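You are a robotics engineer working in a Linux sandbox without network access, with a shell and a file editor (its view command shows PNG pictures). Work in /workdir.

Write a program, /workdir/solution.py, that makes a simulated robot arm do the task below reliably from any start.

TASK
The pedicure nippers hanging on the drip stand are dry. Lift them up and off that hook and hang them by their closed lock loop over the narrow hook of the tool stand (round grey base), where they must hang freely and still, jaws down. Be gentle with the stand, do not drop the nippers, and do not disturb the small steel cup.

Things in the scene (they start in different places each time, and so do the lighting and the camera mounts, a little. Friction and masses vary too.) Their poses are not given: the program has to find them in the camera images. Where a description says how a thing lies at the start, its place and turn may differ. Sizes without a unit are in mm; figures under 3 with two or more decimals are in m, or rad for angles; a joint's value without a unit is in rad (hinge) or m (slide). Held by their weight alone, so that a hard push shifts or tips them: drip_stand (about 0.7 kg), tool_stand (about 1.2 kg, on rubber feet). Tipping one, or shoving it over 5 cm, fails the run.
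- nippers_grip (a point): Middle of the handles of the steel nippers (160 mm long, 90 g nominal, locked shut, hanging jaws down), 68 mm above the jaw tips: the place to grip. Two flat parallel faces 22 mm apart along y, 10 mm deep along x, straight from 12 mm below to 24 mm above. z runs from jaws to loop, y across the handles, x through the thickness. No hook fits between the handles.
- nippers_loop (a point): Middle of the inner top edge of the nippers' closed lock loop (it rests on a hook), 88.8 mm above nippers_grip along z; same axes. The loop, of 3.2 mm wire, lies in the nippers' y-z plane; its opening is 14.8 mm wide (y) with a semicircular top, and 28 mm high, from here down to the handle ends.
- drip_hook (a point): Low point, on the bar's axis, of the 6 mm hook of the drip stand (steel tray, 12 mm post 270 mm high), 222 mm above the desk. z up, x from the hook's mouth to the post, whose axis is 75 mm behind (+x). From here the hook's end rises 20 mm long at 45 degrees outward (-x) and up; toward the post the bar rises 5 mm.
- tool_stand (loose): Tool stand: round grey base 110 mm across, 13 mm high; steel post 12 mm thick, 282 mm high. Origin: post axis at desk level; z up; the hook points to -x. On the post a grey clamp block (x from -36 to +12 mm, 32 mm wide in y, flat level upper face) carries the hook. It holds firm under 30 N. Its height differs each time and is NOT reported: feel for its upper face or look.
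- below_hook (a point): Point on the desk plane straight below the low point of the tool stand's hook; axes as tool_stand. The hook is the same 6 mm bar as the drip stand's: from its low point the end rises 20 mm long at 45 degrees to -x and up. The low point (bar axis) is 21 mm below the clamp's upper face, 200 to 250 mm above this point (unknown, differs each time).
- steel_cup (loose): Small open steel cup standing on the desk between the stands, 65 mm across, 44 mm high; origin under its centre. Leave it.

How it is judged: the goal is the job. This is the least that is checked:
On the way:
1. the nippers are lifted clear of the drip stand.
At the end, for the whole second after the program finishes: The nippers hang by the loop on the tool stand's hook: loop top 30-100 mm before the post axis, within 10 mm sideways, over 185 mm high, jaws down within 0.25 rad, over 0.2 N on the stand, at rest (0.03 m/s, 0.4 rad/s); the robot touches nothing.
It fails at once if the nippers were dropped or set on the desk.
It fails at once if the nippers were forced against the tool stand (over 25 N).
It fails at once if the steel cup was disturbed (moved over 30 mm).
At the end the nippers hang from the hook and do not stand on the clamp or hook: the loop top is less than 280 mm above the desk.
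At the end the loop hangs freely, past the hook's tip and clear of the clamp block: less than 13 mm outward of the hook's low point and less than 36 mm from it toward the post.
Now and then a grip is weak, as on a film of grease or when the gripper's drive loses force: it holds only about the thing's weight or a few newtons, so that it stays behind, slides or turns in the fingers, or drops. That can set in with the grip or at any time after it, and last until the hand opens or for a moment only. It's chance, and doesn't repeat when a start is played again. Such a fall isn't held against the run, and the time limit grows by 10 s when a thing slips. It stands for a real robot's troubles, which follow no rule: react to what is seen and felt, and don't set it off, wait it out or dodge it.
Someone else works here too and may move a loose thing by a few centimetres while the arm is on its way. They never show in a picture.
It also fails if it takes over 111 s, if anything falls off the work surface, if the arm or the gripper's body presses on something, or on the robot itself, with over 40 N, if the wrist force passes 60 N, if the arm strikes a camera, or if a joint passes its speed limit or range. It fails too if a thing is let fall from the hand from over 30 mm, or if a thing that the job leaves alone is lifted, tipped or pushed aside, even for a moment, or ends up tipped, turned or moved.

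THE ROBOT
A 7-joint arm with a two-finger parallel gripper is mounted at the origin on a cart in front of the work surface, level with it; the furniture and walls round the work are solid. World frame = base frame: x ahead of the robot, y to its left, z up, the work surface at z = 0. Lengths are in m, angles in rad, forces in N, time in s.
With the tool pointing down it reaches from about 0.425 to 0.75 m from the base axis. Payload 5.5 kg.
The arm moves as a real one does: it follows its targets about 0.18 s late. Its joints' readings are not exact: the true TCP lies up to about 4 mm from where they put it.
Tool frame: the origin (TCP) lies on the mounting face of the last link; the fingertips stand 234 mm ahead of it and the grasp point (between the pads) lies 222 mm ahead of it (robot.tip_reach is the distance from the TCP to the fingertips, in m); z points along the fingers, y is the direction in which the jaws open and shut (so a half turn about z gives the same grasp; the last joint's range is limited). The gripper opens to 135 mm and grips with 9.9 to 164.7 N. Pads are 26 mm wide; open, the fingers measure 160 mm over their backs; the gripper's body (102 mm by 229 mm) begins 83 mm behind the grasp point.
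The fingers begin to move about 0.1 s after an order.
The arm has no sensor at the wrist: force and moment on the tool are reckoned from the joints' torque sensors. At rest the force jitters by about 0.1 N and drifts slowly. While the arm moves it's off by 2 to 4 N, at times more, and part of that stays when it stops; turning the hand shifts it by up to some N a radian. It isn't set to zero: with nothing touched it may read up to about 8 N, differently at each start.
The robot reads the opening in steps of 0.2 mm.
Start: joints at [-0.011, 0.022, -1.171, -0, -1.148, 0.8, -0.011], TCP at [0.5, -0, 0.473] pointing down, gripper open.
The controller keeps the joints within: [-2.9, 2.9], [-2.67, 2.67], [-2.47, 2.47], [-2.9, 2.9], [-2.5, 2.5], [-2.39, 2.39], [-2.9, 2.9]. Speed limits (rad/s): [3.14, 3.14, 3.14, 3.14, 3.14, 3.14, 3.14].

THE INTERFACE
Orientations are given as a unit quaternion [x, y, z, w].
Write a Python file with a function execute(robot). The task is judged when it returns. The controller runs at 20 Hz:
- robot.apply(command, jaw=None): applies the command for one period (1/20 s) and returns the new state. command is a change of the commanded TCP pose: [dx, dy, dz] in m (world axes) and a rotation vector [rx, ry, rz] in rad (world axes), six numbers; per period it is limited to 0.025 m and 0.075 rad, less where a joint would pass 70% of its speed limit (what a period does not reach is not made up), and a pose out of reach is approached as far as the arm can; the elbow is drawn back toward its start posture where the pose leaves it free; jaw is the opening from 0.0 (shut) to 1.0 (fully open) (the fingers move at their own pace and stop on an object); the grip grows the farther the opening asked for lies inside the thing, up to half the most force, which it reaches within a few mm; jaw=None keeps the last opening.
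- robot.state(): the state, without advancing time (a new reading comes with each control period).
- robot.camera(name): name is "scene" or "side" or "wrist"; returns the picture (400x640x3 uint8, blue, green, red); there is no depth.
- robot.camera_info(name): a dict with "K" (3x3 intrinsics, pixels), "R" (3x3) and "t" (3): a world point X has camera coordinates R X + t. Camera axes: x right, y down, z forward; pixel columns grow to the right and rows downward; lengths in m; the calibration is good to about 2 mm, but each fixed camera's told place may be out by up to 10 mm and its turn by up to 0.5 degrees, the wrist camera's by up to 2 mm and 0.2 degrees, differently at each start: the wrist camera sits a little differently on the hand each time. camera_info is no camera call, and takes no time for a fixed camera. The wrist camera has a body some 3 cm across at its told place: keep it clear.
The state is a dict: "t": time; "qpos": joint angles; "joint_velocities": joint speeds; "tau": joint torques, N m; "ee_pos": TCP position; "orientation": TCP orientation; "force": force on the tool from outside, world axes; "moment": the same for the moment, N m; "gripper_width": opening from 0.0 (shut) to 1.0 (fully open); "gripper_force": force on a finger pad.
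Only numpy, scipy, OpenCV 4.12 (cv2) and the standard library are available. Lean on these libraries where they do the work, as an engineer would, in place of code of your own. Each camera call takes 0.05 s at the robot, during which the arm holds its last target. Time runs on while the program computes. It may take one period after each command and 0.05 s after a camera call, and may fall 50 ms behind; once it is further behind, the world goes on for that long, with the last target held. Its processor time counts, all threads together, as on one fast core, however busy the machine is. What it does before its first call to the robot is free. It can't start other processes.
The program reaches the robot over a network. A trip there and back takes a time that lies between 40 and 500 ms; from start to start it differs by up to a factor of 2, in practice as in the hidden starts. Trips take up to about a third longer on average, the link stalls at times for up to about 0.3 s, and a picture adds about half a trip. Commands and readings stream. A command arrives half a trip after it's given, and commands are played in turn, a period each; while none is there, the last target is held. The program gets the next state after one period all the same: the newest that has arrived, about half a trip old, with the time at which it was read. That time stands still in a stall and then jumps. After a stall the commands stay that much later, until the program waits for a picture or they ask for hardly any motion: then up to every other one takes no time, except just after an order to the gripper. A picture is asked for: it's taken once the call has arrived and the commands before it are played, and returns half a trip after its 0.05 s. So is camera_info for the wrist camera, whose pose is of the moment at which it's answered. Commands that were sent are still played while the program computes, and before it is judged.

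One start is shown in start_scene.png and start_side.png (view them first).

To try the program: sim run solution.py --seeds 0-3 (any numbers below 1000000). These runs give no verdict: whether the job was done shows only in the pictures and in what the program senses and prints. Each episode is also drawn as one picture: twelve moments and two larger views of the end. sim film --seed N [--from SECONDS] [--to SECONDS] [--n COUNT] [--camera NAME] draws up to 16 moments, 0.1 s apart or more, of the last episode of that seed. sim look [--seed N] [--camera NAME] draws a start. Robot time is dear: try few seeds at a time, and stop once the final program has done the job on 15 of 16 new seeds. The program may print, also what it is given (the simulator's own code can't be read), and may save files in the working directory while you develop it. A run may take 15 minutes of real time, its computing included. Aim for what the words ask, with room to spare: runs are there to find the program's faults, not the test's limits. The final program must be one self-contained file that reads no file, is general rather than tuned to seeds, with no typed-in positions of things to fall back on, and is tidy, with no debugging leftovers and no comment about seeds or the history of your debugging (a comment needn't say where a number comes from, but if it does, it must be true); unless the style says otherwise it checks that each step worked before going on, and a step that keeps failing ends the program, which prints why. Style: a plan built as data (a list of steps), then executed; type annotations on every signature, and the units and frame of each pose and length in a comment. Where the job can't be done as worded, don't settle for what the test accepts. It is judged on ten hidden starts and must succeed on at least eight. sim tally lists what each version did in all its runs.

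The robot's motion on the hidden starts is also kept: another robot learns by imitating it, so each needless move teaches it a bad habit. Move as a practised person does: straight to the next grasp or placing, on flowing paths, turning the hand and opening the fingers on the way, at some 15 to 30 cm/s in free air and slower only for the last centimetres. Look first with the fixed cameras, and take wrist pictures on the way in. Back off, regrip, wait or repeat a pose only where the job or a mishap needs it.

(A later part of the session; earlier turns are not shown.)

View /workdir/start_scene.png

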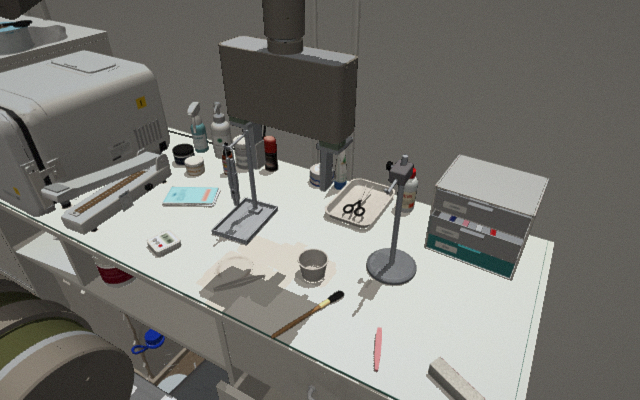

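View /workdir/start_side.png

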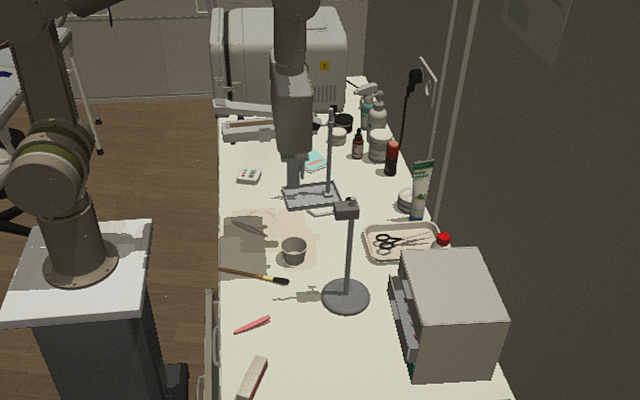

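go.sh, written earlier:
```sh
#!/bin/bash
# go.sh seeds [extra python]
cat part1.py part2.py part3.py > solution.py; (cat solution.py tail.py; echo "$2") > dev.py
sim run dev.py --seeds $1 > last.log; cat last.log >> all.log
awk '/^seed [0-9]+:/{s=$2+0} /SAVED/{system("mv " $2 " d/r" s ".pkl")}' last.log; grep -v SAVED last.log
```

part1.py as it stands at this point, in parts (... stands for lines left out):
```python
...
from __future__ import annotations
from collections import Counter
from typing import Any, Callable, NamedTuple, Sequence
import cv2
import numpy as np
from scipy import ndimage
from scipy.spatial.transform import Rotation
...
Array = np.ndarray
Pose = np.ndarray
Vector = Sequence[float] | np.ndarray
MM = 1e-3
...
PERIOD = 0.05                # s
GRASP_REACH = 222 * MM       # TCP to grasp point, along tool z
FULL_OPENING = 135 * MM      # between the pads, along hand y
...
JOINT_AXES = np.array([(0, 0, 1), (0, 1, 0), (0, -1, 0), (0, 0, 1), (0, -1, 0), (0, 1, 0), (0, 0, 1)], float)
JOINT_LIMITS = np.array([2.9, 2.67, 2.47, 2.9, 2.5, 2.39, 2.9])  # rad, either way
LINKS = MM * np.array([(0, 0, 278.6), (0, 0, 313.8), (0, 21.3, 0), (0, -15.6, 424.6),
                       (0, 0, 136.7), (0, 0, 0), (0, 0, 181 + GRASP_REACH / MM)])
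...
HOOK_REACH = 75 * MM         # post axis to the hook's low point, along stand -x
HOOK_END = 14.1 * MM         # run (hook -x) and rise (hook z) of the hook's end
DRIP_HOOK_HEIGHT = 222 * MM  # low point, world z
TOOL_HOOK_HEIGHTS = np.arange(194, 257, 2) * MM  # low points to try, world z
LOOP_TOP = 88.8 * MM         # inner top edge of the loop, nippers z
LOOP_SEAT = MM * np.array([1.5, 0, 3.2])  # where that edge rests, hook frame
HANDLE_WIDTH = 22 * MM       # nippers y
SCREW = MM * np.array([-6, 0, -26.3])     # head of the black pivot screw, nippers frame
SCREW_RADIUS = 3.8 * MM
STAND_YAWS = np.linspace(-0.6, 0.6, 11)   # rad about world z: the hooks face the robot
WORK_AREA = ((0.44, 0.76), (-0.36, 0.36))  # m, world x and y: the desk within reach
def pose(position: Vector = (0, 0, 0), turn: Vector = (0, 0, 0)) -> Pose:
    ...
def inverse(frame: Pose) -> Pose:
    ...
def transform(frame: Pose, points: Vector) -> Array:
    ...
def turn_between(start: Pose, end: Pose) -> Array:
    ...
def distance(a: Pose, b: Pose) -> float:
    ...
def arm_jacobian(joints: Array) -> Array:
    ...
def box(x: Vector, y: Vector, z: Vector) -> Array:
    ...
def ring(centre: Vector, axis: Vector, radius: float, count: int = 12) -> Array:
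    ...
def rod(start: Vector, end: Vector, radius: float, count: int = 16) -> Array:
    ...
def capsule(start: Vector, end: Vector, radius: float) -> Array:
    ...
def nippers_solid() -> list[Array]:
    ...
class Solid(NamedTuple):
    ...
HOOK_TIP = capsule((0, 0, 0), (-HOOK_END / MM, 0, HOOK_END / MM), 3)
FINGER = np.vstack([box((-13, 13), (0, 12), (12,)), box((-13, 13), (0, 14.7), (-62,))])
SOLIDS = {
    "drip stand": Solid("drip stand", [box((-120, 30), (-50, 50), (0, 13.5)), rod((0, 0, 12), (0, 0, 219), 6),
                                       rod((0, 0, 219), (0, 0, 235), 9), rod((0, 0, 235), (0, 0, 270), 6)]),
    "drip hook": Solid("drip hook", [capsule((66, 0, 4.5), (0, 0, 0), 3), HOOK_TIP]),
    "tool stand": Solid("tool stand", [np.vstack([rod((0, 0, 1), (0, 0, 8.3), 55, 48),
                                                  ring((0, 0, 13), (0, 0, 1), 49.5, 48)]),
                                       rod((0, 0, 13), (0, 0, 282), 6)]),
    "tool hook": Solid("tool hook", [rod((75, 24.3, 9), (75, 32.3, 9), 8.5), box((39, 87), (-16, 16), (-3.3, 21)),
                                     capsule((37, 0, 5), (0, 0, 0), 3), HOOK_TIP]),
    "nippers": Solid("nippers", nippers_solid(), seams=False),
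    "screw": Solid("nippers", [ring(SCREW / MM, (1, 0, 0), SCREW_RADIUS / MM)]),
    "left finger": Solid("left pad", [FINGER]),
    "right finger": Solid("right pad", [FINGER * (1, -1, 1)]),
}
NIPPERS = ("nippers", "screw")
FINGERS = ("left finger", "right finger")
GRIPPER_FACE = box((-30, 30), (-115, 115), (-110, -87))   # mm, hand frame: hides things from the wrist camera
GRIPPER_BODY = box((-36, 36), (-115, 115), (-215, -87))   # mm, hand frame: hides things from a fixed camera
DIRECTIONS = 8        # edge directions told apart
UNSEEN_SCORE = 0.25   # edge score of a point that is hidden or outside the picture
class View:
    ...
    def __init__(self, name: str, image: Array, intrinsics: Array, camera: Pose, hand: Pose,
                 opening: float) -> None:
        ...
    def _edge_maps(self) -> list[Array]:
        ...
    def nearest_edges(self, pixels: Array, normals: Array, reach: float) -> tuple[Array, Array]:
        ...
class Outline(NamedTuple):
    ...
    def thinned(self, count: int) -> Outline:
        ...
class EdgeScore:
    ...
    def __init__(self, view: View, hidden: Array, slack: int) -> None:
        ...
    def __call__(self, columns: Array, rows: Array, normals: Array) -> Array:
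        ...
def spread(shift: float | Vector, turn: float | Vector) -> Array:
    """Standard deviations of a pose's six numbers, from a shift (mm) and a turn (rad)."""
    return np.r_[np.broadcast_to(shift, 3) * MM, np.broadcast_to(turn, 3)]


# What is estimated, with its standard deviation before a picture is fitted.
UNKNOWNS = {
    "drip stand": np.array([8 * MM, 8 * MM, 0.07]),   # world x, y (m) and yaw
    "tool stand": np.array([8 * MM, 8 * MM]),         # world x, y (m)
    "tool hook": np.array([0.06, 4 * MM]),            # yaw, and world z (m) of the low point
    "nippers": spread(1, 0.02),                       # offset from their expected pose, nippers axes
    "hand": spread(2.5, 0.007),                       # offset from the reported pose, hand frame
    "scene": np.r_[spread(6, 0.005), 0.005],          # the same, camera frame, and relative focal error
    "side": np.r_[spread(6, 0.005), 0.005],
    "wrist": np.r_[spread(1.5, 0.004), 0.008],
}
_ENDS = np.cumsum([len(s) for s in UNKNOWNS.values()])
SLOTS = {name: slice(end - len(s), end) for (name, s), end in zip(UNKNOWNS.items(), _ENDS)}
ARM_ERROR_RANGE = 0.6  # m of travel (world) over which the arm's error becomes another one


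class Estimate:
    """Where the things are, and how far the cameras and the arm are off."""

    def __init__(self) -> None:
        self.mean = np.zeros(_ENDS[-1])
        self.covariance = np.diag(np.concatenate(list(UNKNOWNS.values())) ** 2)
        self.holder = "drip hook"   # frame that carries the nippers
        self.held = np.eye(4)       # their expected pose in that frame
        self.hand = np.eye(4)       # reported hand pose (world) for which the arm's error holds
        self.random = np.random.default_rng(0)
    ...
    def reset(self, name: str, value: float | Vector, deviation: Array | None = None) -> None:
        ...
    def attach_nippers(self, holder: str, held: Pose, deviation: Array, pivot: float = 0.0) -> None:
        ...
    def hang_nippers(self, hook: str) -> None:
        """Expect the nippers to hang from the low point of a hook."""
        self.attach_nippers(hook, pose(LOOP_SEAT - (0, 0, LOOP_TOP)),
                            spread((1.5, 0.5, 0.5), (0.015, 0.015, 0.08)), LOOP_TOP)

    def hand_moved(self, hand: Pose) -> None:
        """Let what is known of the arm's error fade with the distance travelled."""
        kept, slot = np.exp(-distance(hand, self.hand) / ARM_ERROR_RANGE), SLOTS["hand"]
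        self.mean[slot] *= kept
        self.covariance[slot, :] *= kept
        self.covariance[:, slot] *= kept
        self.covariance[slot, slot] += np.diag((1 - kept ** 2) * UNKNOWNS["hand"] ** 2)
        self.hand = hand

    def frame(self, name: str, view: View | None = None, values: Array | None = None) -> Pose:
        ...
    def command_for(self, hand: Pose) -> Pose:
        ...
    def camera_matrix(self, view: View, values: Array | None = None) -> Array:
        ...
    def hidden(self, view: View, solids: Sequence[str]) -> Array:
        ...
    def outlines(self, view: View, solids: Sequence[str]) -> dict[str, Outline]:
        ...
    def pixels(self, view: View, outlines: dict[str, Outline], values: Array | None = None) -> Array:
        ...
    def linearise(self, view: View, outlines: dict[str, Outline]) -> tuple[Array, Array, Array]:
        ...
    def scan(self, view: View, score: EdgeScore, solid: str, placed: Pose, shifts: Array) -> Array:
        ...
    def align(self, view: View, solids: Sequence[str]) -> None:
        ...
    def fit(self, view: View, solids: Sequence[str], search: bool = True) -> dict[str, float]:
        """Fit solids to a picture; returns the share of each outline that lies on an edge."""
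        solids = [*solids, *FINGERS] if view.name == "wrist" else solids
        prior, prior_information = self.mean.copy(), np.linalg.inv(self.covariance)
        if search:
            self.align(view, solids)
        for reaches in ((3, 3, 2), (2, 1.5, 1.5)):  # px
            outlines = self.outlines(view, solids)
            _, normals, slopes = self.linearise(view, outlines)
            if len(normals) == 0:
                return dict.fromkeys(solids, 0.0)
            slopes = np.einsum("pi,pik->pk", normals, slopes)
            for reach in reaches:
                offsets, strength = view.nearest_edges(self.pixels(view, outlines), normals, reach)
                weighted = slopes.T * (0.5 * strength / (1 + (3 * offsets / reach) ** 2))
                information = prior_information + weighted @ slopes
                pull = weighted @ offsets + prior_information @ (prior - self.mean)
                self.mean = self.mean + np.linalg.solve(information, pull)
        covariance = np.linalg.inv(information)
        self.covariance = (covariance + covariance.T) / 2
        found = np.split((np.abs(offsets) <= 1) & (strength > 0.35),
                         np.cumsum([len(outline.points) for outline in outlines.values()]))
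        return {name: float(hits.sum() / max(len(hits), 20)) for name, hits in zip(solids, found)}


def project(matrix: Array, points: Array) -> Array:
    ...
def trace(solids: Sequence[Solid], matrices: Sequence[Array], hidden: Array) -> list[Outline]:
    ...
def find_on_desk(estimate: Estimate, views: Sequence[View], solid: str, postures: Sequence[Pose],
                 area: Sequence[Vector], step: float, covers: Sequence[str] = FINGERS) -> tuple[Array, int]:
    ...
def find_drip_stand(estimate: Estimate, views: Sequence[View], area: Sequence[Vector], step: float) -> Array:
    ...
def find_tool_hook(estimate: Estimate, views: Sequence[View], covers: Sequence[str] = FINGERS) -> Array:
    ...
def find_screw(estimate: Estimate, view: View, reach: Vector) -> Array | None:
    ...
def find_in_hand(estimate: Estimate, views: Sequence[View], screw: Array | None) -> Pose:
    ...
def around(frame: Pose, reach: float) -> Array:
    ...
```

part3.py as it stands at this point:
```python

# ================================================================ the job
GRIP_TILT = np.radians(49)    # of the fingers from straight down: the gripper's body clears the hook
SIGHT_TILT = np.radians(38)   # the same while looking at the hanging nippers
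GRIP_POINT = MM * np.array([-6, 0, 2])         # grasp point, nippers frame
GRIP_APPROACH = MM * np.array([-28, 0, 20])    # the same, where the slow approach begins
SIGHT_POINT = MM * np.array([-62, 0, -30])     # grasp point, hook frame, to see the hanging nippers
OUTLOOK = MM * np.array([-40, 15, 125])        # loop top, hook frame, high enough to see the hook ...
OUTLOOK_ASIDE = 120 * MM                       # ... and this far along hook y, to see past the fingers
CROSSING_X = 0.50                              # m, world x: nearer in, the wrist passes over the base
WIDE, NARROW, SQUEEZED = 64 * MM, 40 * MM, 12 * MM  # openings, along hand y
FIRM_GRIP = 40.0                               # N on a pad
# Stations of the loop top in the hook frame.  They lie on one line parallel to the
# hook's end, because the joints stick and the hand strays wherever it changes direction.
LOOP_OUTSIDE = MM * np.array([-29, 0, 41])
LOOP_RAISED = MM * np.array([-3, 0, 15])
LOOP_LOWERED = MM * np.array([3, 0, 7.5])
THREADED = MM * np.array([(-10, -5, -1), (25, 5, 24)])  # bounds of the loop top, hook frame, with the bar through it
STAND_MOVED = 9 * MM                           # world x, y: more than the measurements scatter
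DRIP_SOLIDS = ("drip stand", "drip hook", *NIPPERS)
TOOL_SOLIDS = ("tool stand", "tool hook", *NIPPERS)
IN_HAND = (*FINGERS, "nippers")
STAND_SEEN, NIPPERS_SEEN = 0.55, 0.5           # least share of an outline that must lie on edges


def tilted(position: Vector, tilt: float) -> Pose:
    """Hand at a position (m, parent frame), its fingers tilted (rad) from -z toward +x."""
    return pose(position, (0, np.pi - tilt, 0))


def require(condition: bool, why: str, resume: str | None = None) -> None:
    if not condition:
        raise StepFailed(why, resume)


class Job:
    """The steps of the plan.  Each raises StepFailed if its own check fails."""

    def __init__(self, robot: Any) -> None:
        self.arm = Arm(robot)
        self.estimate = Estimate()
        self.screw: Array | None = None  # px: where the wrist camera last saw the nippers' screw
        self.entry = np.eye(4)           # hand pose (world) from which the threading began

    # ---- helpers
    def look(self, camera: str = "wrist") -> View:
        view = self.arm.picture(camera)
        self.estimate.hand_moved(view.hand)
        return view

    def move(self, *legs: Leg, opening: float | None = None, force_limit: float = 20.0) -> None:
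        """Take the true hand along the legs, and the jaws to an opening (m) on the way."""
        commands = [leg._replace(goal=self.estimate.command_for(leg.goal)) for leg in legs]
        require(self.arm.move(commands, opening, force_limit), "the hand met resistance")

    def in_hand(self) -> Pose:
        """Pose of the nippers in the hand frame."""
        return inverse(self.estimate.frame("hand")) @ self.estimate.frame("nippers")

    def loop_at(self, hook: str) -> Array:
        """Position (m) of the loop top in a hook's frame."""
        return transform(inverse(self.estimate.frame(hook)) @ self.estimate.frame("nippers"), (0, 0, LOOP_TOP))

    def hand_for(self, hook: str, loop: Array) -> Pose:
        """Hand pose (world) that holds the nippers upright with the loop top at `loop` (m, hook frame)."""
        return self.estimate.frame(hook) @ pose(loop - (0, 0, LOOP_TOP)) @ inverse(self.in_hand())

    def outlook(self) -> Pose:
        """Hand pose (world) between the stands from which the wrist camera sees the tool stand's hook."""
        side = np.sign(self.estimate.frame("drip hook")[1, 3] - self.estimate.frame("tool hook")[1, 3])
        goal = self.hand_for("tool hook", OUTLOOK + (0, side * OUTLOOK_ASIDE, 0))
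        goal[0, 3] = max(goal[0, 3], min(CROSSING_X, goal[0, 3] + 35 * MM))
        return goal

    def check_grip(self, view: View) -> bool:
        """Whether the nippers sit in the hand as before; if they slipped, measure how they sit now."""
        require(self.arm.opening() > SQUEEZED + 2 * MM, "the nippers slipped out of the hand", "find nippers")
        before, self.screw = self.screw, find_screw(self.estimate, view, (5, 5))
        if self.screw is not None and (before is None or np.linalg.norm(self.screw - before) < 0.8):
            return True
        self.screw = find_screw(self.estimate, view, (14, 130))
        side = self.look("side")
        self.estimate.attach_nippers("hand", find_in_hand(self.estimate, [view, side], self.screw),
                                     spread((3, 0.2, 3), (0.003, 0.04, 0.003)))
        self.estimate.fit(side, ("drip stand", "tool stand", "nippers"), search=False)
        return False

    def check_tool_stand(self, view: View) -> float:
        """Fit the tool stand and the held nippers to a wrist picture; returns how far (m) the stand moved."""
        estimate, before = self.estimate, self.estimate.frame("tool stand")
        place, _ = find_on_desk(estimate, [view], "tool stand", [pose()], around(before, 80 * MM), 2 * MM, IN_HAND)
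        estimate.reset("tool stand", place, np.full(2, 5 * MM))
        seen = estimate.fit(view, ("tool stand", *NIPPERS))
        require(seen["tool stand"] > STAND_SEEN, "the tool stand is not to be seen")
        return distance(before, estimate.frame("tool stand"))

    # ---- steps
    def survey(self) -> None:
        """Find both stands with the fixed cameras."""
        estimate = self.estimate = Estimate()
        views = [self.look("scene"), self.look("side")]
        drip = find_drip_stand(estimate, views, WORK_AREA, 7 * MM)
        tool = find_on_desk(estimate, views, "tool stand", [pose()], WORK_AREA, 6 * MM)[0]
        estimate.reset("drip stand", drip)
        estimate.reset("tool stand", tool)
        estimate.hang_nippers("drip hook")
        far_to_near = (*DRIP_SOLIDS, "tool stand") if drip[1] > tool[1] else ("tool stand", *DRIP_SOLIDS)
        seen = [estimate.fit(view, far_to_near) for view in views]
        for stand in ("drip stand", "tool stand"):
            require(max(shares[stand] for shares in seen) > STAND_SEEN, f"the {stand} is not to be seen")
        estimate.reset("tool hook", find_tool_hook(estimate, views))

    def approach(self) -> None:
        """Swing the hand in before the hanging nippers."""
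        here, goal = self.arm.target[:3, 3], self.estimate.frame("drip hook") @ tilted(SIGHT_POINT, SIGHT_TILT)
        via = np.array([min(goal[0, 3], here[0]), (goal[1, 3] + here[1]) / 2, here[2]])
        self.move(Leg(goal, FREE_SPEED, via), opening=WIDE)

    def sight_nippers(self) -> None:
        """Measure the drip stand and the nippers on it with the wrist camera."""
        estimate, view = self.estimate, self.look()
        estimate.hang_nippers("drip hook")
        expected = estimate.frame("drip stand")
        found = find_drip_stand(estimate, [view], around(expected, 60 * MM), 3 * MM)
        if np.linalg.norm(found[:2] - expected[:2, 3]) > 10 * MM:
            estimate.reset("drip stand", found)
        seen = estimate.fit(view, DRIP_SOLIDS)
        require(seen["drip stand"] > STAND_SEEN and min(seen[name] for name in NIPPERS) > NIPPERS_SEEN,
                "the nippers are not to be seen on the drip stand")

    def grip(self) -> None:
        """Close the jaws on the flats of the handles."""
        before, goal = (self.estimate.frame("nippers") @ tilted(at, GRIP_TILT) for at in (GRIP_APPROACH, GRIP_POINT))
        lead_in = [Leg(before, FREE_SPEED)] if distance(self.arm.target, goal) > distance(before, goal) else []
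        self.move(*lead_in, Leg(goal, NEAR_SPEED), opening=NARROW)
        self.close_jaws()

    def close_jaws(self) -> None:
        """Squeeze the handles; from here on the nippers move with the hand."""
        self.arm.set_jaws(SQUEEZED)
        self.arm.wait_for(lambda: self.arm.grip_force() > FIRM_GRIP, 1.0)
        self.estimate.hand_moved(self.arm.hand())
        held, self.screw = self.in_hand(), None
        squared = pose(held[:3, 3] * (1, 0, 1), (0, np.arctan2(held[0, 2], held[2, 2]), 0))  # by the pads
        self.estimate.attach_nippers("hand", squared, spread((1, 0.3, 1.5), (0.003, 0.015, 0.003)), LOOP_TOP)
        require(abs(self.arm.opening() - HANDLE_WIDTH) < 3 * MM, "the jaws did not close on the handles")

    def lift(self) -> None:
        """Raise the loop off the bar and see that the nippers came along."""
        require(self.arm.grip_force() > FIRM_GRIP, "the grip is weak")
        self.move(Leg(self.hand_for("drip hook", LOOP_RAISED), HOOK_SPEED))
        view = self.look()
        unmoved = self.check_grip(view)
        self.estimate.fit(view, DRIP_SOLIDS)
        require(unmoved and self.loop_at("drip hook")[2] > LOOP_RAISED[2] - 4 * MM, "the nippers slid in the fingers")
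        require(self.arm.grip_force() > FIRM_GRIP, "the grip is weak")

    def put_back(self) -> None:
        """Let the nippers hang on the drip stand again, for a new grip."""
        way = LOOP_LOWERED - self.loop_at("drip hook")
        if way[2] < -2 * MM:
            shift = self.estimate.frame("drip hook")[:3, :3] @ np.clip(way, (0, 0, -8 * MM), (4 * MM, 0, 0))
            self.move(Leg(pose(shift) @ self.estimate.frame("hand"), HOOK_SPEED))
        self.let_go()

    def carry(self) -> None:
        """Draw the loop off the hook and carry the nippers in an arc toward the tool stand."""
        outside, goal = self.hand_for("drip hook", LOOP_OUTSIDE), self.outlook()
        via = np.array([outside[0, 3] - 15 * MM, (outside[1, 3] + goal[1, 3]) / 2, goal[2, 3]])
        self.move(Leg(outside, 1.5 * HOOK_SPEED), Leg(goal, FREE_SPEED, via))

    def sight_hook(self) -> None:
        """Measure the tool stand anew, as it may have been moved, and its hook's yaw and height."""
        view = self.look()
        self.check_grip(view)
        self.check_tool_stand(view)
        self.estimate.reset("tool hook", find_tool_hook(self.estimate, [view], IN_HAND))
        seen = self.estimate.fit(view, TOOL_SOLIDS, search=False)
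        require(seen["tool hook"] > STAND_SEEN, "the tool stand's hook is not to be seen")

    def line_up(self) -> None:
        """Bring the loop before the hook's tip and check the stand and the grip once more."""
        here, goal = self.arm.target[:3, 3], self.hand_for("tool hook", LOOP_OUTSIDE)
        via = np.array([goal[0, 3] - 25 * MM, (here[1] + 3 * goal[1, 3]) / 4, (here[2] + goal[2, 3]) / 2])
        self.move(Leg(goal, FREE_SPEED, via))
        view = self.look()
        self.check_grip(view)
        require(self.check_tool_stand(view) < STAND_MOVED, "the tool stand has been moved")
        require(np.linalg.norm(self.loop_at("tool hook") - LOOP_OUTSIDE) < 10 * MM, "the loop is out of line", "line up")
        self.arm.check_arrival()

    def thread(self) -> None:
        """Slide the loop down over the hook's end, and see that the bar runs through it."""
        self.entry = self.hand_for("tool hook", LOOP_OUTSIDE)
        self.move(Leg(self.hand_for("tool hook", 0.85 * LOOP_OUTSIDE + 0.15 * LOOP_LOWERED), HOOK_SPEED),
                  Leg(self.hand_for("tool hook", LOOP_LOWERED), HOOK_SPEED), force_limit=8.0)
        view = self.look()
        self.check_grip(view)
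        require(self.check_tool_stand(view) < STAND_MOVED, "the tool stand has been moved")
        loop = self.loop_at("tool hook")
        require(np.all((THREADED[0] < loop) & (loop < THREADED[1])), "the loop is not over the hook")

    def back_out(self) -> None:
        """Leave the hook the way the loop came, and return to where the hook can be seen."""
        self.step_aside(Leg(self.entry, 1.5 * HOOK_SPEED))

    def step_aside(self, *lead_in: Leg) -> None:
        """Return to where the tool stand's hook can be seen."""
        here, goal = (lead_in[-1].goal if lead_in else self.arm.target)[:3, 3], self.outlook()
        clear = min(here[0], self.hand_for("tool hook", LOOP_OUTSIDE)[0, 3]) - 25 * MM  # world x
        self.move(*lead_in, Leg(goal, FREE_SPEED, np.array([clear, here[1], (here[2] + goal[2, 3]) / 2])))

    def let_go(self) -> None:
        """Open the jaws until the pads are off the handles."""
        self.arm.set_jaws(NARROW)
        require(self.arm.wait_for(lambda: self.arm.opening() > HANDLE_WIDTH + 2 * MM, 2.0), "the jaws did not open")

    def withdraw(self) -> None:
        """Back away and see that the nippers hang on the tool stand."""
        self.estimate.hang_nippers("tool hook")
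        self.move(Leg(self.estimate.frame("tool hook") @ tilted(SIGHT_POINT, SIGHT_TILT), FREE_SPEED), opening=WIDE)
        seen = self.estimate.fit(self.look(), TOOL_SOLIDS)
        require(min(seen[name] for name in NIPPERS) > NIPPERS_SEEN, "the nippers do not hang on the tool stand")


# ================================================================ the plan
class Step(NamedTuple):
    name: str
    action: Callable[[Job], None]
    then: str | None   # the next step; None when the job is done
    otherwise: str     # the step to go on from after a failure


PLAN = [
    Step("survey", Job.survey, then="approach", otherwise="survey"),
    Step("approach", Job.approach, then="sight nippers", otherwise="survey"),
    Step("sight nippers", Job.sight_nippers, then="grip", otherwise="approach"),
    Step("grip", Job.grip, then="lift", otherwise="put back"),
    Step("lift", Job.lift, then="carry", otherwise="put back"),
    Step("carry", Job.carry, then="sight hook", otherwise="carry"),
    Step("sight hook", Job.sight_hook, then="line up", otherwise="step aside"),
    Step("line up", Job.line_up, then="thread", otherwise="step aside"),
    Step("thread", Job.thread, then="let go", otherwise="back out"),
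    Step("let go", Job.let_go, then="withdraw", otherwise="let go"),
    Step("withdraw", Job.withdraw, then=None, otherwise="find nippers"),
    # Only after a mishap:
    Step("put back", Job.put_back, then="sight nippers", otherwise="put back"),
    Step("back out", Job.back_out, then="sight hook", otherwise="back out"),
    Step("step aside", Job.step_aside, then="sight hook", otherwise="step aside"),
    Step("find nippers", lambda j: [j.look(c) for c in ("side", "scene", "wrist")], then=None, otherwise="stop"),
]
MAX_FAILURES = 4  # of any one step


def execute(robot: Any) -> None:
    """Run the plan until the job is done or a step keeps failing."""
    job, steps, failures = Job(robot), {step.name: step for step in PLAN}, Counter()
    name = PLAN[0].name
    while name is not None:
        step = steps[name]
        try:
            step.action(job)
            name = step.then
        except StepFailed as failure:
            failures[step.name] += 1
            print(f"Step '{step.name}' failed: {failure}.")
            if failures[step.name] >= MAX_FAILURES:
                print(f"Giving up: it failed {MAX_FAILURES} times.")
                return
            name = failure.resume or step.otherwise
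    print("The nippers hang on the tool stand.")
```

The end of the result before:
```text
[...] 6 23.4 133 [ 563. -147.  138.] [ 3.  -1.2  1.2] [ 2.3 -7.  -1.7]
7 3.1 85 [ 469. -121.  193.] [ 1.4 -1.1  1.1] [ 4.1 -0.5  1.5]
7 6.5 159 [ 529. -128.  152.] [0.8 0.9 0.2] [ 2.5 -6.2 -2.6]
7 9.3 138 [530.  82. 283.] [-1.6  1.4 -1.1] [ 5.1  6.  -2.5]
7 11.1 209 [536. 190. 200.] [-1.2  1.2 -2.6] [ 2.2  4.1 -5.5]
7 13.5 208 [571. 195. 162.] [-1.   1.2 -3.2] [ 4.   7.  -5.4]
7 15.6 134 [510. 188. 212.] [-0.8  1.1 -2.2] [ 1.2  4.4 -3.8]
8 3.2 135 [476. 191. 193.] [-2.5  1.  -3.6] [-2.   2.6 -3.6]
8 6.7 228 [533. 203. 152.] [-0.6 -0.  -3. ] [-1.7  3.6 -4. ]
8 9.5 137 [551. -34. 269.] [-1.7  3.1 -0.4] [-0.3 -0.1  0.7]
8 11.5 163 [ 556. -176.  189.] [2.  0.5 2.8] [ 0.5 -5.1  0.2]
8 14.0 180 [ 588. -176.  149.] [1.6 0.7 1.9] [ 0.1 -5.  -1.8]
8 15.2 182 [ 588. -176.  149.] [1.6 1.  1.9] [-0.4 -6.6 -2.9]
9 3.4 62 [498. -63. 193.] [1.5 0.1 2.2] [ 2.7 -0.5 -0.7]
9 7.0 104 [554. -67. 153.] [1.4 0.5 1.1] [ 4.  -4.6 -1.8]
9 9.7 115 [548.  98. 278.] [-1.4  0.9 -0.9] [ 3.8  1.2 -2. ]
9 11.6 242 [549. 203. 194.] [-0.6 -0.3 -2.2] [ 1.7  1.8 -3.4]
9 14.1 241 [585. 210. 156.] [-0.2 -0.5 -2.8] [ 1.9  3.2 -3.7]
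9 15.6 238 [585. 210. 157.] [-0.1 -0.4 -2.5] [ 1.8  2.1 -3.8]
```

```bash
cd /workdir; cat > ed.py <<'E'
class F:
    def __init__(s,n): s.n=n;s.s=open(n).read()
    def sub(s,a,b):
        assert a in s.s,a
        s.s=s.s.replace(a,b);open(s.n,'w').write(s.s)
    def cut(s,a,b,new):
        i=s.s.index(a);j=s.s.index(b,i);s.s=s.s[:i]+new+s.s[j:];open(s.n,'w').write(s.s)
E
python3 - <<'E'
from ed import F
f=F('part1.py')
f.cut("ARM_ERROR_RANGE =","\n\n\nclass Estimate","SHORT_MOVE = 0.1  # m, world frame: over a longer move the arm's error changes")
f.sub("Let what is known of the arm's error fade with the distance travelled.","Keep most of what is known of the arm's error after a short move, and little after a long one.")
f.sub("np.exp(-distance(hand, self.hand) / ARM_ERROR_RANGE)","np.interp(distance(hand, self.hand) / SHORT_MOVE, (0, 0.3, 0.9, 1), (1, 0.95, 0.9, 0.2))")
f.sub("        kept, slot = np.interp(distance(hand, self.hand) / SHORT_MOVE, (0, 0.3, 0.9, 1), (1, 0.95, 0.9, 0.2)), SLOTS[\"hand\"]","        slot = SLOTS[\"hand\"]\n        kept = np.interp(distance(hand, self.hand) / SHORT_MOVE, (0, 0.3, 0.9, 1), (1, 0.95, 0.9, 0.2))")
f.sub("max(len(hits), 20)","max(len(hits), 10)")
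f.sub("(0.015, 0.015, 0.08)","(0.015, 0.015, 0.04)")
f.sub("spread(1.5, 0.004), 0.008","spread(1.5, 0.004), 0.005")
f=F('part3.py')
f.sub('''        before, goal = (self.estimate.frame("nippers") @ tilted''','''        upright = self.estimate.frame("drip hook")
        upright[:3, 3] = self.estimate.frame("nippers")[:3, 3]
        before, goal = (upright @ tilted''')
f.sub("LOOP_RAISED[2] - 4 * MM","LOOP_RAISED[2] - 5 * MM")
f.cut("STAND_MOVED = ","DRIP_SOLIDS =","STAND_SCATTER = MM * np.array([12, 7])         # world x, y: how far two measurements of a still stand may differ\n")
f.sub("def check_tool_stand(self, view: View) -> float","def check_tool_stand(self, view: View) -> bool")
f.sub("returns how far (m) the stand moved.","returns whether the stand stayed put.")
f.sub('return distance(before, estimate.frame("tool stand"))','return bool(np.linalg.norm((estimate.frame("tool stand") - before)[:2, 3] / STAND_SCATTER) < 1)')
f.sub(" < STAND_MOVED","")
E
./go.sh 8-15 AFTER=SWING
```

```text
seed 8: ran (29.08 s, 1.07 s of it while the program computed)
  peaks (forces smoothed over 0.04 s; joint_speed as a share of its limit): {'wrist_N': 2.41, 'joint_speed': 0.46}; upsets: ['tool_stand was moved 16 mm at 13.0 s']
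  printed:
    3.3 wrist drip hook 0.95 0.00 0.90 1.00 0.97 0.92 loop [1.5 0.  3.2] -> [2.1 0.  3.4] nip [  1.2   0.5   0.2   5.4  -6.6 -46.3] [ 663.7 -174.8  -30.   230. ]
       screw [346.2 209.6] 6.8 wrist hand 0.83 0.00 0.85 1.00 0.65 0.70 loop [-2.8  0.  15.7] -> [-4.9 -1.1 18.7] nip [-1.   0.3  0.8  2.5  9.6 -0.4] [ 665.  -174.3  -30.   230. ]
       screw [346.2 209.7] 9.9 wrist hand 0.89 0.97 1.00 0.67 0.76 loop [-40.9 143.3 124. ] -> [-38.1 140.5 124. ] nip [-1.3  0.3  1.   2.5 11.9 -0.9] [ 664.8 -178.4  -30.   230. ]
    9.9 wrist hand 0.94 0.84 0.96 1.00 0.66 0.78 loop [-38.1 140.5 124. ] -> [-37.3 141.1 123.8] nip [-1.4  0.2  1.   2.4 12.4 -1.4] [ 664.8 -178.4  -23.3  230.4]
       screw [346.3 209.7] 12.2 wrist hand 0.96 0.95 1.00 0.66 0.74 loop [-21.2   1.9  41. ] -> [-25.1   1.3  43. ] nip [-1.5  0.2  1.1  2.4 13.  -1.9] [ 659.6 -178.2  -23.4  230.5]
       screw [346.2 209.7] 14.5 wrist hand 0.94 0.78 1.00 0.64 0.69 loop [ -6.6 -14.1   7.8] -> [ -6.2 -14.    8.2] nip [-1.6  0.2  1.2  2.4 13.1 -2.4] [ 669.2 -164.6  -23.5  230.5]
    Step 'thread' failed: the tool stand has been moved.
       screw [346.2 209.7] 17.5 wrist hand 0.90 0.98 1.00 0.66 0.77 loop [-47.  137.2 125. ] -> [-44.6 134.2 124. ] nip [-1.6  0.2  1.2  2.5 12.8 -2.8] [ 675.3 -164.6  -23.5  230.5]
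    17.5 wrist hand 0.97 0.86 0.98 1.00 0.66 0.77 loop [-45.5 133.4 124.4] -> [-44.4 133.9 124.3] nip [-1.7  0.2  1.2  2.4 12.6 -3.3] [ 675.1 -164.5  -24.3  230.5]
       screw [346.2 209.6] 19.6 wrist hand 0.96 0.89 1.00 0.69 0.69 loop [-21.4   3.2  42. ] -> [-24.2   1.7  44.1] nip [-1.7  0.2  1.2  2.4 12.4 -3.8] [ 669.1 -165.6  -24.5  230.6]
       screw [346.2 209.6] 22.0 wrist hand 0.91 0.91 1.00 0.66 0.74 loop [2.7 0.3 6.9] -> [ 2.1 -0.2  7.2] nip [-1.7  0.2  1.2  2.5 12.2 -4.1] [ 669.6 -165.3  -24.5  230.6]
    24.1 wrist tool hook 0.95 0.00 0.93 1.00 0.97 0.94 loop [ 1.5 -0.   3.2] -> [1.1 0.2 3.2] nip [ -0.6   0.5   0.    3.    3.1 -20.3] [ 669.5 -164.9  -29.6  230.7]
    The nippers hang on the tool stand.
    swing [[ 24.5  24.9  25.2  25.6  25.9  26.3  26.7  27.   27.3  27.7]
     [338.6 339.3 338.9 339.1 339.1 339.1 339.1 339.1 339.1 339.1]
     [200.2 200.3 200.4 200.3 200.3 200.3 200.3 200.3 200.3 200.3]]
    off [0.  0.  0.6 0.8 1.1 0.5 0.5 2.1 0.8 0.7 1.2 0.9 0.8 0.8 0.8 0.8 0.8 0.8 0.8 0.8 0.8] qmax [1.  1.  2.4 0.7 1.3 0.8 1. ]
seed 9: ran (30.87 s, 1.03 s of it while the program computed)
  peaks (forces smoothed over 0.04 s; joint_speed as a share of its limit): {'wrist_N': 3.17, 'joint_speed': 0.46}; upsets: ['tool_stand was moved 22 mm at 13.4 s']
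  printed:
    3.7 wrist drip hook 0.92 0.00 0.68 1.00 0.88 0.83 loop [1.5 0.  3.2] -> [1.7 0.1 3.3] nip [  0.6   0.    0.1  -0.9  -4.5 -19. ] [646.4 224.3 120.  236. ]
       screw [348.3 207.4] 7.3 wrist hand 0.95 0.00 0.77 0.94 0.64 0.73 loop [-2.8 -0.1 15.8] -> [-2.2  0.  15.3] nip [-0.7  0.  -0.4  0.1  5.5 -0.5] [646.4 224.3 120.  236. ]
       screw [348.3 207.4] 10.4 wrist hand 0.87 0.95 0.89 0.64 0.81 loop [-50.  -95.2 128.3] -> [-49.1 -97.  127.3] nip [-0.9 -0.  -0.3 -0.1  7.4 -1. ] [658.  217.1 120.  236. ]
    10.4 wrist hand 0.92 0.81 0.96 0.89 0.66 0.84 loop [-49.1 -97.  127.3] -> [-50.9 -96.1 127.3] nip [-0.9 -0.  -0.3 -0.2  7.4 -1.5] [658.4 217.4 130.3 235.7]
       screw [348.3 207.6] 12.4 wrist hand 0.90 0.83 0.83 0.67 0.83 loop [-31.2   0.6  42.6] -> [-29.5  -1.4  41.4] nip [-0.8 -0.  -0.3 -0.2  6.7 -1.9] [659.  218.6 130.3 235.6]
       screw [348.3 207.6] 14.9 wrist hand 0.96 0.94 1.00 0.69 0.65 loop [12.  21.3  8.6] -> [12.  21.3  8.8] nip [-0.9 -0.  -0.3 -0.3  6.6 -2.3] [652.8 196.5 130.3 235.6]
    Step 'thread' failed: the tool stand has been moved.
       screw [348.4 207.4] 17.9 wrist hand 0.89 0.92 0.89 0.69 0.92 loop [ -43.6 -101.7  127.4] -> [ -39.7 -102.9  126.1] nip [-0.9 -0.  -0.3 -0.3  7.1 -2.8] [654.1 194.5 130.2 235.6]
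    17.9 wrist hand 0.95 0.81 0.92 0.89 0.69 0.89 loop [ -38.7 -104.   125.7] -> [ -39.3 -103.5  125.3] nip [-1.  -0.  -0.3 -0.4  7.2 -3.2] [654.  194.6 125.4 236.2]
       screw [348.3 207.6] 19.9 wrist hand 0.91 0.82 0.89 0.67 0.83 loop [-28.1   0.2  43.2] -> [-28.7  -2.3  43. ] nip [-0.9 -0.  -0.3 -0.2  6.8 -3.6] [652.3 196.3 125.3 236.2]
       screw [348.3 207.6] 22.4 wrist hand 0.91 0.84 0.94 0.64 0.87 loop [1.  0.5 8.2] -> [2.2 0.5 7.8] nip [-1.  -0.  -0.3 -0.3  6.8 -4. ] [653.3 196.1 125.4 236.1]
    24.7 wrist tool hook 0.87 0.00 0.73 1.00 0.90 0.85 loop [ 1.5 -0.   3.2] -> [ 1.3 -0.1  3.2] nip [ -0.5  -0.7   0.   -7.    2.5 -29.6] [652.7 195.8 126.  236.2]
    The nippers hang on the tool stand.
    swing [[ 25.3  25.8  26.1  26.6  27.1  27.5  28.   28.5  29.   29.4]
     [339.4 339.8 339.3 339.2 339.3 339.3 339.3 339.3 339.2 339.4]
     [198.8 198.1 197.6 198.1 198.1 197.9 197.9 197.9 197.9 197.9]]
    off [0.  0.  0.8 0.9 3.9 0.8 1.1 1.5 0.8 0.7 0.9 0.8 0.8 0.7 0.8 0.8 0.8 0.8 0.7 0.8 0.8] qmax [0.8 1.  2.3 0.6 1.3 0.8 0.9]
seed 10: ran (26.9 s, 0.76 s of it while the program computed)
  peaks (forces smoothed over 0.04 s; joint_speed as a share of its limit): {'wrist_N': 2.27, 'joint_speed': 0.53}
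  printed:
    4.2 wrist drip hook 0.99 0.00 0.92 1.00 0.90 0.97 loop [1.5 0.  3.2] -> [1.4 0.1 3.2] nip [ 0.  -0.   0.  -1.3 -1.1 26.8] [ 577.1 -163.8  120.   238. ]
       screw [343.7 208.1] 8.0 wrist hand 0.95 0.00 0.86 1.00 0.65 0.97 loop [-2.9  0.1 15.8] -> [-2.2  0.2 15.6] nip [-0.2  0.1 -0.5  0.7  1.3  0.1] [ 577.1 -163.8  120.   238. ]
       screw [343.7 208.2] 12.0 wrist hand 0.91 0.96 1.00 0.68 0.97 loop [ -2.7 143.4 126.8] -> [ -5.1 143.5 129. ] nip [-0.1  0.1 -0.5  0.7  0.2 -0. ] [ 576.8 -175.9  120.   238. ]
    12.0 wrist hand 0.97 0.79 0.95 1.00 0.68 0.97 loop [ -9.4 141.  129. ] -> [ -7.3 142.3 129.8] nip [-0.   0.1 -0.5  0.7 -0.2 -0.1] [ 576.9 -176.   105.2  237.6]
       screw [343.8 208.1] 14.5 wrist hand 0.94 0.83 1.00 0.66 0.95 loop [-22.2   1.   38.9] -> [-26.6  -1.7  41.2] nip [ 0.   0.1 -0.6  1.  -0.7 -0.1] [ 574.  -176.   104.7  237.7]
       screw [343.8 208.1] 17.1 wrist hand 0.95 0.73 1.00 0.70 0.98 loop [ 3.2 -0.3  8. ] -> [ 1.6 -0.8  8.1] nip [ 0.   0.1 -0.5  1.  -0.6  0.2] [ 575.1 -175.5  104.5  237.7]
    19.6 wrist tool hook 0.98 0.00 0.86 1.00 0.88 0.97 loop [1.5 0.  3.2] -> [1.2 0.1 3.2] nip [-0.4  0.   0.  -0.9  1.6 13.4] [ 575.2 -175.3  103.   237.8]
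    The nippers hang on the tool stand.
    swing [[ 20.2  20.9  21.4  22.   22.5  23.1  23.6  24.4  24.9  25.4]
     [335.7 336.1 336.3 336.3 336.3 336.3 336.3 336.2 336.3 336.3]
     [201.3 201.2 201.1 201.2 201.1 201.1 201.1 201.1 201.2 201.1]]
    off [0.  0.  0.7 0.8 0.8 0.7 0.8 0.6 0.8 0.6 0.6 0.6 0.6 0.6 0.6 0.6 0.6 0.6] qmax [1.3 1.1 2.3 0.8 1.4 0.8 1.4]
seed 11: ran (22.22 s, 0.77 s of it while the program computed)
  peaks (forces smoothed over 0.04 s; joint_speed as a share of its limit): {'wrist_N': 5.74, 'joint_speed': 0.5}
  printed:
    3.5 wrist drip hook 0.87 0.00 0.90 1.00 0.92 0.88 loop [1.5 0.  3.2] -> [2.2 0.1 3.4] nip [ 1.3  0.6  0.2  6.3 -7.2 -8.2] [ 594.6 -160.5 -120.   226. ]
       screw [347.7 211.3] 7.0 wrist hand 0.84 0.00 0.88 1.00 0.66 0.66 loop [-2.7  0.1 15.8] -> [-4.5 -0.8 19.3] nip [-0.5  0.5  0.8  2.9  4.9 -0.2] [ 595.9 -160.4 -120.   226. ]
       screw [347.7 211.3] 9.8 wrist hand 0.84 0.95 1.00 0.64 0.71 loop [-33.7 143.8 128.3] -> [-29.8 141.4 126.5] nip [-1.   0.4  1.   2.5  9.5 -0.3] [ 597.3 -164.3 -120.   226. ]
    9.8 wrist hand 0.89 0.81 0.94 1.00 0.64 0.73 loop [-25.5 144.5 126.5] -> [-27.4 143.4 125.8] nip [-1.3  0.4  1.1  2.3 12.  -0.4] [ 597.5 -164.3  -99.9  226.5]
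       screw [347.7 211.3] 12.3 wrist hand 0.96 0.92 1.00 0.61 0.71 loop [-17.5   4.4  42.4] -> [-23.7   2.3  45. ] nip [-1.4  0.4  1.2  2.4 13.7 -0.4] [ 590.3 -165.5 -100.2  226.6]
       screw [347.7 211.3] 14.7 wrist hand 0.91 0.87 1.00 0.63 0.68 loop [3.2 0.  8.2] -> [ 2.3 -0.4  8.1] nip [-1.4  0.4  1.2  2.5 13.6 -0.5] [ 591.  -165.4 -100.4  226.6]
    17.1 wrist tool hook 0.95 0.00 0.95 1.00 0.94 0.92 loop [1.5 0.  3.2] -> [1.2 0.2 3.2] nip [-0.5  0.2  0.   0.2  2.7 -3.8] [ 590.6 -165.1 -105.2  226.7]
    The nippers hang on the tool stand.
    swing [[ 17.5  17.9  18.3  18.5  19.   19.4  19.7  20.   20.4  20.8]
     [339.2 340.1 340.4 340.4 340.4 340.4 340.4 340.4 340.4 340.4]
     [204.2 203.1 202.1 201.9 201.9 201.9 201.9 201.9 201.9 201.9]]
    off [0.  0.  0.9 0.8 6.5 0.6 0.8 1.1 0.6 0.3 0.7 0.7 0.7 0.7 0.7 0.7 0.7 0.7] qmax [1.1 1.2 2.4 0.8 1.4 0.8 1.3]
seed 12: ran (24.08 s, 0.83 s of it while the program computed)
  peaks (forces smoothed over 0.04 s; joint_speed as a share of its limit): {'wrist_N': 2.84, 'joint_speed': 0.51}
  printed:
    3.8 wrist drip hook 0.98 0.00 0.69 1.00 0.95 0.97 loop [1.5 0.  3.2] -> [1.4 0.1 3.2] nip [-0.5 -0.1 -0.  -2.   5.1 -6.5] [ 586.5  155.8 -150.   248. ]
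       screw [345.8 205.7] 7.4 wrist hand 0.93 0.00 0.76 1.00 0.69 0.74 loop [-2.8 -0.1 15.8] -> [-2.7  0.2 15.4] nip [ 0.6 -0.1 -1.5 -0.2 -5.9 -0.1] [ 587.1  155.6 -150.   248. ]
       screw [345.8 205.6] 11.2 wrist hand 0.91 0.97 1.00 0.60 0.92 loop [ -13.9 -104.6  125.3] -> [  -9.1 -104.2  123.9] nip [ 0.6 -0.1 -1.6 -0.4 -6.6 -0.5] [ 593.5  157.6 -150.   248. ]
    11.2 wrist hand 0.99 0.86 0.97 1.00 0.60 0.92 loop [ -12.2 -101.6  125.9] -> [ -12.8 -101.   125. ] nip [ 0.7 -0.1 -1.6 -0.6 -7.4 -0.8] [ 593.3  157.6 -112.1  246.6]
       screw [345.8 205.4] 13.4 wrist hand 0.99 0.89 1.00 0.63 0.79 loop [-31.9   2.8  42.8] -> [-28.6   2.6  42.2] nip [ 0.7 -0.1 -1.6 -0.7 -7.7 -1. ] [ 592.8  156.1 -111.9  246.6]
       screw [345.9 205.4] 15.9 wrist hand 0.95 0.76 1.00 0.73 0.87 loop [3.  0.2 8.2] -> [ 3.6 -0.8  8. ] nip [ 0.7 -0.1 -1.6 -0.7 -7.9 -1.2] [ 592.5  156.9 -111.9  246.7]
    18.2 wrist tool hook 1.00 0.00 0.74 1.00 0.97 0.91 loop [ 1.5 -0.   3.2] -> [ 2.3 -0.1  3.3] nip [ 1.6 -0.3  0.1 -2.8 -8.9 -4.3] [ 592.7  156.7 -110.3  247. ]
    The nippers hang on the tool stand.
    swing [[ 18.7  19.1  19.5  19.9  20.4  20.8  21.3  21.7  22.2  22.7]
     [337.6 337.7 337.7 337.6 337.6 337.7 337.7 337.7 337.7 337.7]
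     [200.8 200.8 200.8 200.8 200.9 200.9 200.8 200.9 200.9 200.8]]
    off [0.  0.  0.6 0.8 0.8 1.2 0.7 0.6 0.6 0.7 0.6 0.7 0.6 0.7 0.7 0.6 0.7 0.6] qmax [1.2 1.1 2.3 0.8 1.4 0.8 1.3]
seed 13: ran (29.27 s, 1.14 s of it while the program computed)
  peaks (forces smoothed over 0.04 s; joint_speed as a share of its limit): {'wrist_N': 2.84, 'joint_speed': 0.5}; upsets: ['tool_stand was moved 32 mm at 11.4 s']
  printed:
    3.8 wrist drip hook 0.96 0.00 0.64 1.00 0.96 0.77 loop [1.5 0.  3.2] -> [1.4 0.1 3.2] nip [ -0.1  -0.    0.   -1.1  -0.1 -13.9] [646.4 122.7 120.  210. ]
       screw [347.3 206.8] 7.5 wrist hand 0.86 0.00 0.80 1.00 0.70 0.60 loop [-2.8 -0.2 15.8] -> [-2.8 -0.9 15.8] nip [ 0.2 -0.2 -1.1 -1.4 -2.   0.1] [646.9 123.1 120.  210. ]
       screw [347.9 206.6] 10.6 wrist hand 0.86 0.91 1.00 0.72 0.71 loop [ -41.9 -102.3  128.4] -> [ -40.7 -104.3  127.5] nip [ 0.2 -0.1 -1.2 -0.5 -2.3 -0.3] [650.1 120.  120.  210. ]
    10.6 wrist hand 0.91 0.82 0.92 1.00 0.71 0.69 loop [ -34.2 -111.   127.5] -> [ -34.3 -111.3  127.6] nip [ 0.3 -0.1 -1.3 -0.1 -2.7 -0.6] [650.2 120.2  60.1 209.7]
       screw [347.6 204.6]    screw [347.6 204.6] 13.0 wrist hand 0.94 0.99 1.00 0.64 0.73 loop [-20.5  25.4  39.7] -> [-19.4  24.   39.4] nip [  1.4   0.1  -0.8   0.5 -32.3  -0.2] [632.4  95.6  63.1 209.6]
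    Step 'line up' failed: the tool stand has been moved.
       screw [347.4 204.7] 15.9 wrist hand 0.87 0.99 1.00 0.65 0.74 loop [ -38.1 -100.7  125.5] -> [ -38.5 -102.9  126. ] nip [  1.4   0.1  -0.8   0.6 -32.2  -0.4] [630.8  92.9  63.  209.7]
    15.9 wrist hand 0.92 0.84 0.99 1.00 0.65 0.74 loop [ -38.2 -103.2  125.7] -> [ -39.  -103.2  125.9] nip [  1.5   0.1  -0.9   0.5 -32.1  -0.5] [631.2  93.2  63.5 209.5]
       screw [347.6 204.7] 17.9 wrist hand 0.86 0.78 1.00 0.65 0.65 loop [-32.9   1.2  41.6] -> [-29.7  -0.7  41.2] nip [  1.6   0.1  -1.    0.4 -31.5  -0.8] [632.7  94.4  63.3 209.5]
       screw [347.8 204.6] 20.4 wrist hand 0.87 0.62 1.00 0.70 0.71 loop [3.3 0.1 8.4] -> [ 3.1 -0.3  8.2] nip [  1.7   0.1  -1.    0.5 -30.8  -0.8] [632.9  94.7  63.2 209.5]
    22.9 wrist tool hook 0.98 0.00 0.75 1.00 0.96 0.92 loop [1.5 0.  3.2] -> [2.  0.  3.3] nip [ 1.   0.1  0.1  0.9 -5.5 14.2] [632.8  94.6  63.7 209.8]
    The nippers hang on the tool stand.
    swing [[ 23.6  24.   24.5  25.   25.4  25.9  26.4  26.9  27.3  27.8]
     [340.1 340.1 339.9 340.1 340.1 340.1 340.1 340.1 340.1 340.1]
     [200.8 200.8 200.8 200.8 200.8 200.8 200.8 200.8 200.8 200.8]]
    WEAK 8.5-19.9 n=169 F=15.1
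    off [0.  0.  1.7 0.9 5.1 1.  0.8 0.3 0.9 1.  0.5 0.5 0.5 0.5 0.5 0.5 0.5 0.5 0.5 0.5 0.5] qmax [1.1 1.  2.3 0.8 1.3 0.8 1.4]
seed 14: ran (23.69 s, 0.78 s of it while the program computed)
  peaks (forces smoothed over 0.04 s; joint_speed as a share of its limit): {'wrist_N': 2.46, 'joint_speed': 0.5}
  printed:
    3.6 wrist drip hook 0.96 0.00 0.90 1.00 0.92 0.92 loop [1.5 0.  3.2] -> [1.4 0.1 3.2] nip [-0.1  0.1  0.   0.2  0.7 20.9] [654.  153.9  30.  232. ]
       screw [346.2 204.8] 7.2 wrist hand 0.93 0.00 0.84 1.00 0.70 0.82 loop [-2.8 -0.2 15.8] -> [-3.1 -0.8 15. ] nip [-1.1 -0.1 -2.2  0.1  9.1  0. ] [654.7 154.1  30.  232. ]
       screw [346.1 205.3] 10.5 wrist hand 0.90 0.92 1.00 0.76 0.87 loop [ -44.  -104.   124.8] -> [ -44.  -105.7  125.7] nip [-1.2 -0.1 -2.2  0.3 10.3 -0.1] [658.7 152.9  30.  232. ]
    10.5 wrist hand 0.96 0.85 0.93 1.00 0.76 0.87 loop [ -47.1 -102.1  123.7] -> [ -48.7 -101.3  124.6] nip [-1.1 -0.1 -2.2  0.3 10.3 -0.2] [659.2 153.1  69.6 233.2]
       screw [346.1 205.2] 12.6 wrist hand 0.94 0.91 1.00 0.72 0.85 loop [-30.9   0.5  40.7] -> [-30.4  -1.2  39.5] nip [-1.1 -0.2 -2.2  0.8 11.1 -0.3] [660.8 154.1  69.5 233.1]
       screw [346.2 205.2] 15.1 wrist hand 0.94 0.92 1.00 0.67 0.89 loop [3.1 0.2 8.3] -> [3.6 0.6 8.3] nip [-1.1 -0.2 -2.2  1.  11.4 -0.2] [660.4 153.6  69.5 233.1]
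    17.4 wrist tool hook 0.99 0.00 0.88 1.00 0.97 1.00 loop [1.5 0.  3.2] -> [ 3.  -0.1  3.4] nip [  2.8  -0.2   0.2  -1.5 -15.4  10. ] [660.1 153.3  71.8 233.8]
    The nippers hang on the tool stand.
    swing [[ 18.   18.4  18.9  19.3  19.8  20.2  20.8  21.3  21.8  22.2]
     [338.4 338.3 338.3 338.3 338.4 338.4 338.3 338.4 338.3 338.4]
     [204.3 204.3 204.3 204.3 204.4 204.4 204.3 204.3 204.3 204.4]]
    WEAK 6.1-6.5 n=9 F=7.6
    off [0.  0.  0.7 0.9 1.  0.7 0.8 0.6 0.6 0.6 0.6 0.6 0.6 0.6 0.6 0.6 0.6 0.6] qmax [1.1 1.  2.3 0.8 1.3 0.8 1.3]
seed 15: ran (22.47 s, 0.8 s of it while the program computed)
  peaks (forces smoothed over 0.04 s; joint_speed as a share of its limit): {'wrist_N': 2.45, 'joint_speed': 0.52}
  printed:
    3.4 wrist drip hook 0.91 0.00 0.75 1.00 0.93 0.86 loop [1.5 0.  3.2] -> [1.5 0.1 3.3] nip [ 0.4 -0.   0.1 -0.7 -3.9  3. ] [ 600.3 -176.6    0.   212. ]
       screw [343.2 207.6] 7.1 wrist hand 0.93 0.00 0.77 1.00 0.79 0.65 loop [-2.8  0.1 15.8] -> [-2.1 -0.4 15. ] nip [-0.3  0.  -0.3  0.6  3.2  0. ] [ 600.  -176.4    0.   212. ]
       screw [343.2 207.6] 10.9 wrist hand 0.85 0.96 1.00 0.74 0.67 loop [-23.3 142.6 127.4] -> [-21.4 140.3 127.9] nip [-0.4  0.1 -0.2  0.6  3.9 -0.1] [ 602.4 -180.9    0.   212. ]
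    10.9 wrist hand 0.90 0.83 0.96 1.00 0.74 0.67 loop [-25.5 137.4 127.9] -> [-27.5 135.6 128.3] nip [-0.5  0.1 -0.2  0.5  4.1 -0.3] [ 602.4 -180.7  -44.8  211.9]
       screw [343.2 207.6] 13.0 wrist hand 0.94 0.78 1.00 0.69 0.58 loop [-23.2  -0.8  41.1] -> [-26.6  -2.6  42.9] nip [-0.5  0.1 -0.1  0.6  4.6 -0.4] [ 599.1 -179.9  -45.2  212. ]
       screw [343.2 207.7] 15.4 wrist hand 0.97 0.76 1.00 0.67 0.53 loop [3.1 0.  8.2] -> [ 2.6 -1.1  8.6] nip [-0.5  0.1 -0.1  0.6  4.7 -0.5] [ 599.5 -179.1  -45.5  212. ]
    17.4 wrist tool hook 0.98 0.00 0.82 1.00 0.94 0.95 loop [1.5 0.  3.2] -> [1.7 0.1 3.3] nip [ 0.4  0.2  0.1  0.9 -2.   1.1] [ 599.5 -179.   -47.2  212.3]
    The nippers hang on the tool stand.
    swing [[ 17.9  18.3  18.6  18.9  19.3  19.6  20.   20.3  20.7  21. ]
     [334.8 335.8 335.2 335.4 335.9 335.9 335.9 335.9 335.9 335.9]
     [201.8 201.2 201.9 201.2 201.2 201.1 201.2 201.2 201.1 201.2]]
    off [0.  0.  0.9 0.8 1.  2.2 0.8 0.2 0.5 0.5 0.5 0.3 0.3 0.3 0.3 0.3 0.3 0.3] qmax [1.2 1.1 2.4 0.9 1.4 0.8 1.5]
seed 8 drawn, picture: /workdir/pics/film_34_8.png
seed 9 drawn, picture: /workdir/pics/film_34_9.png
seed 10 drawn, picture: /workdir/pics/film_34_10.png
seed 11 drawn, picture: /workdir/pics/film_34_11.png
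seed 12 drawn, picture: /workdir/pics/film_34_12.png
seed 13 drawn, picture: /workdir/pics/film_34_13.png
seed 14 drawn, picture: /workdir/pics/film_34_14.png
seed 15 drawn, picture: /workdir/pics/film_34_15.png
8 run
```

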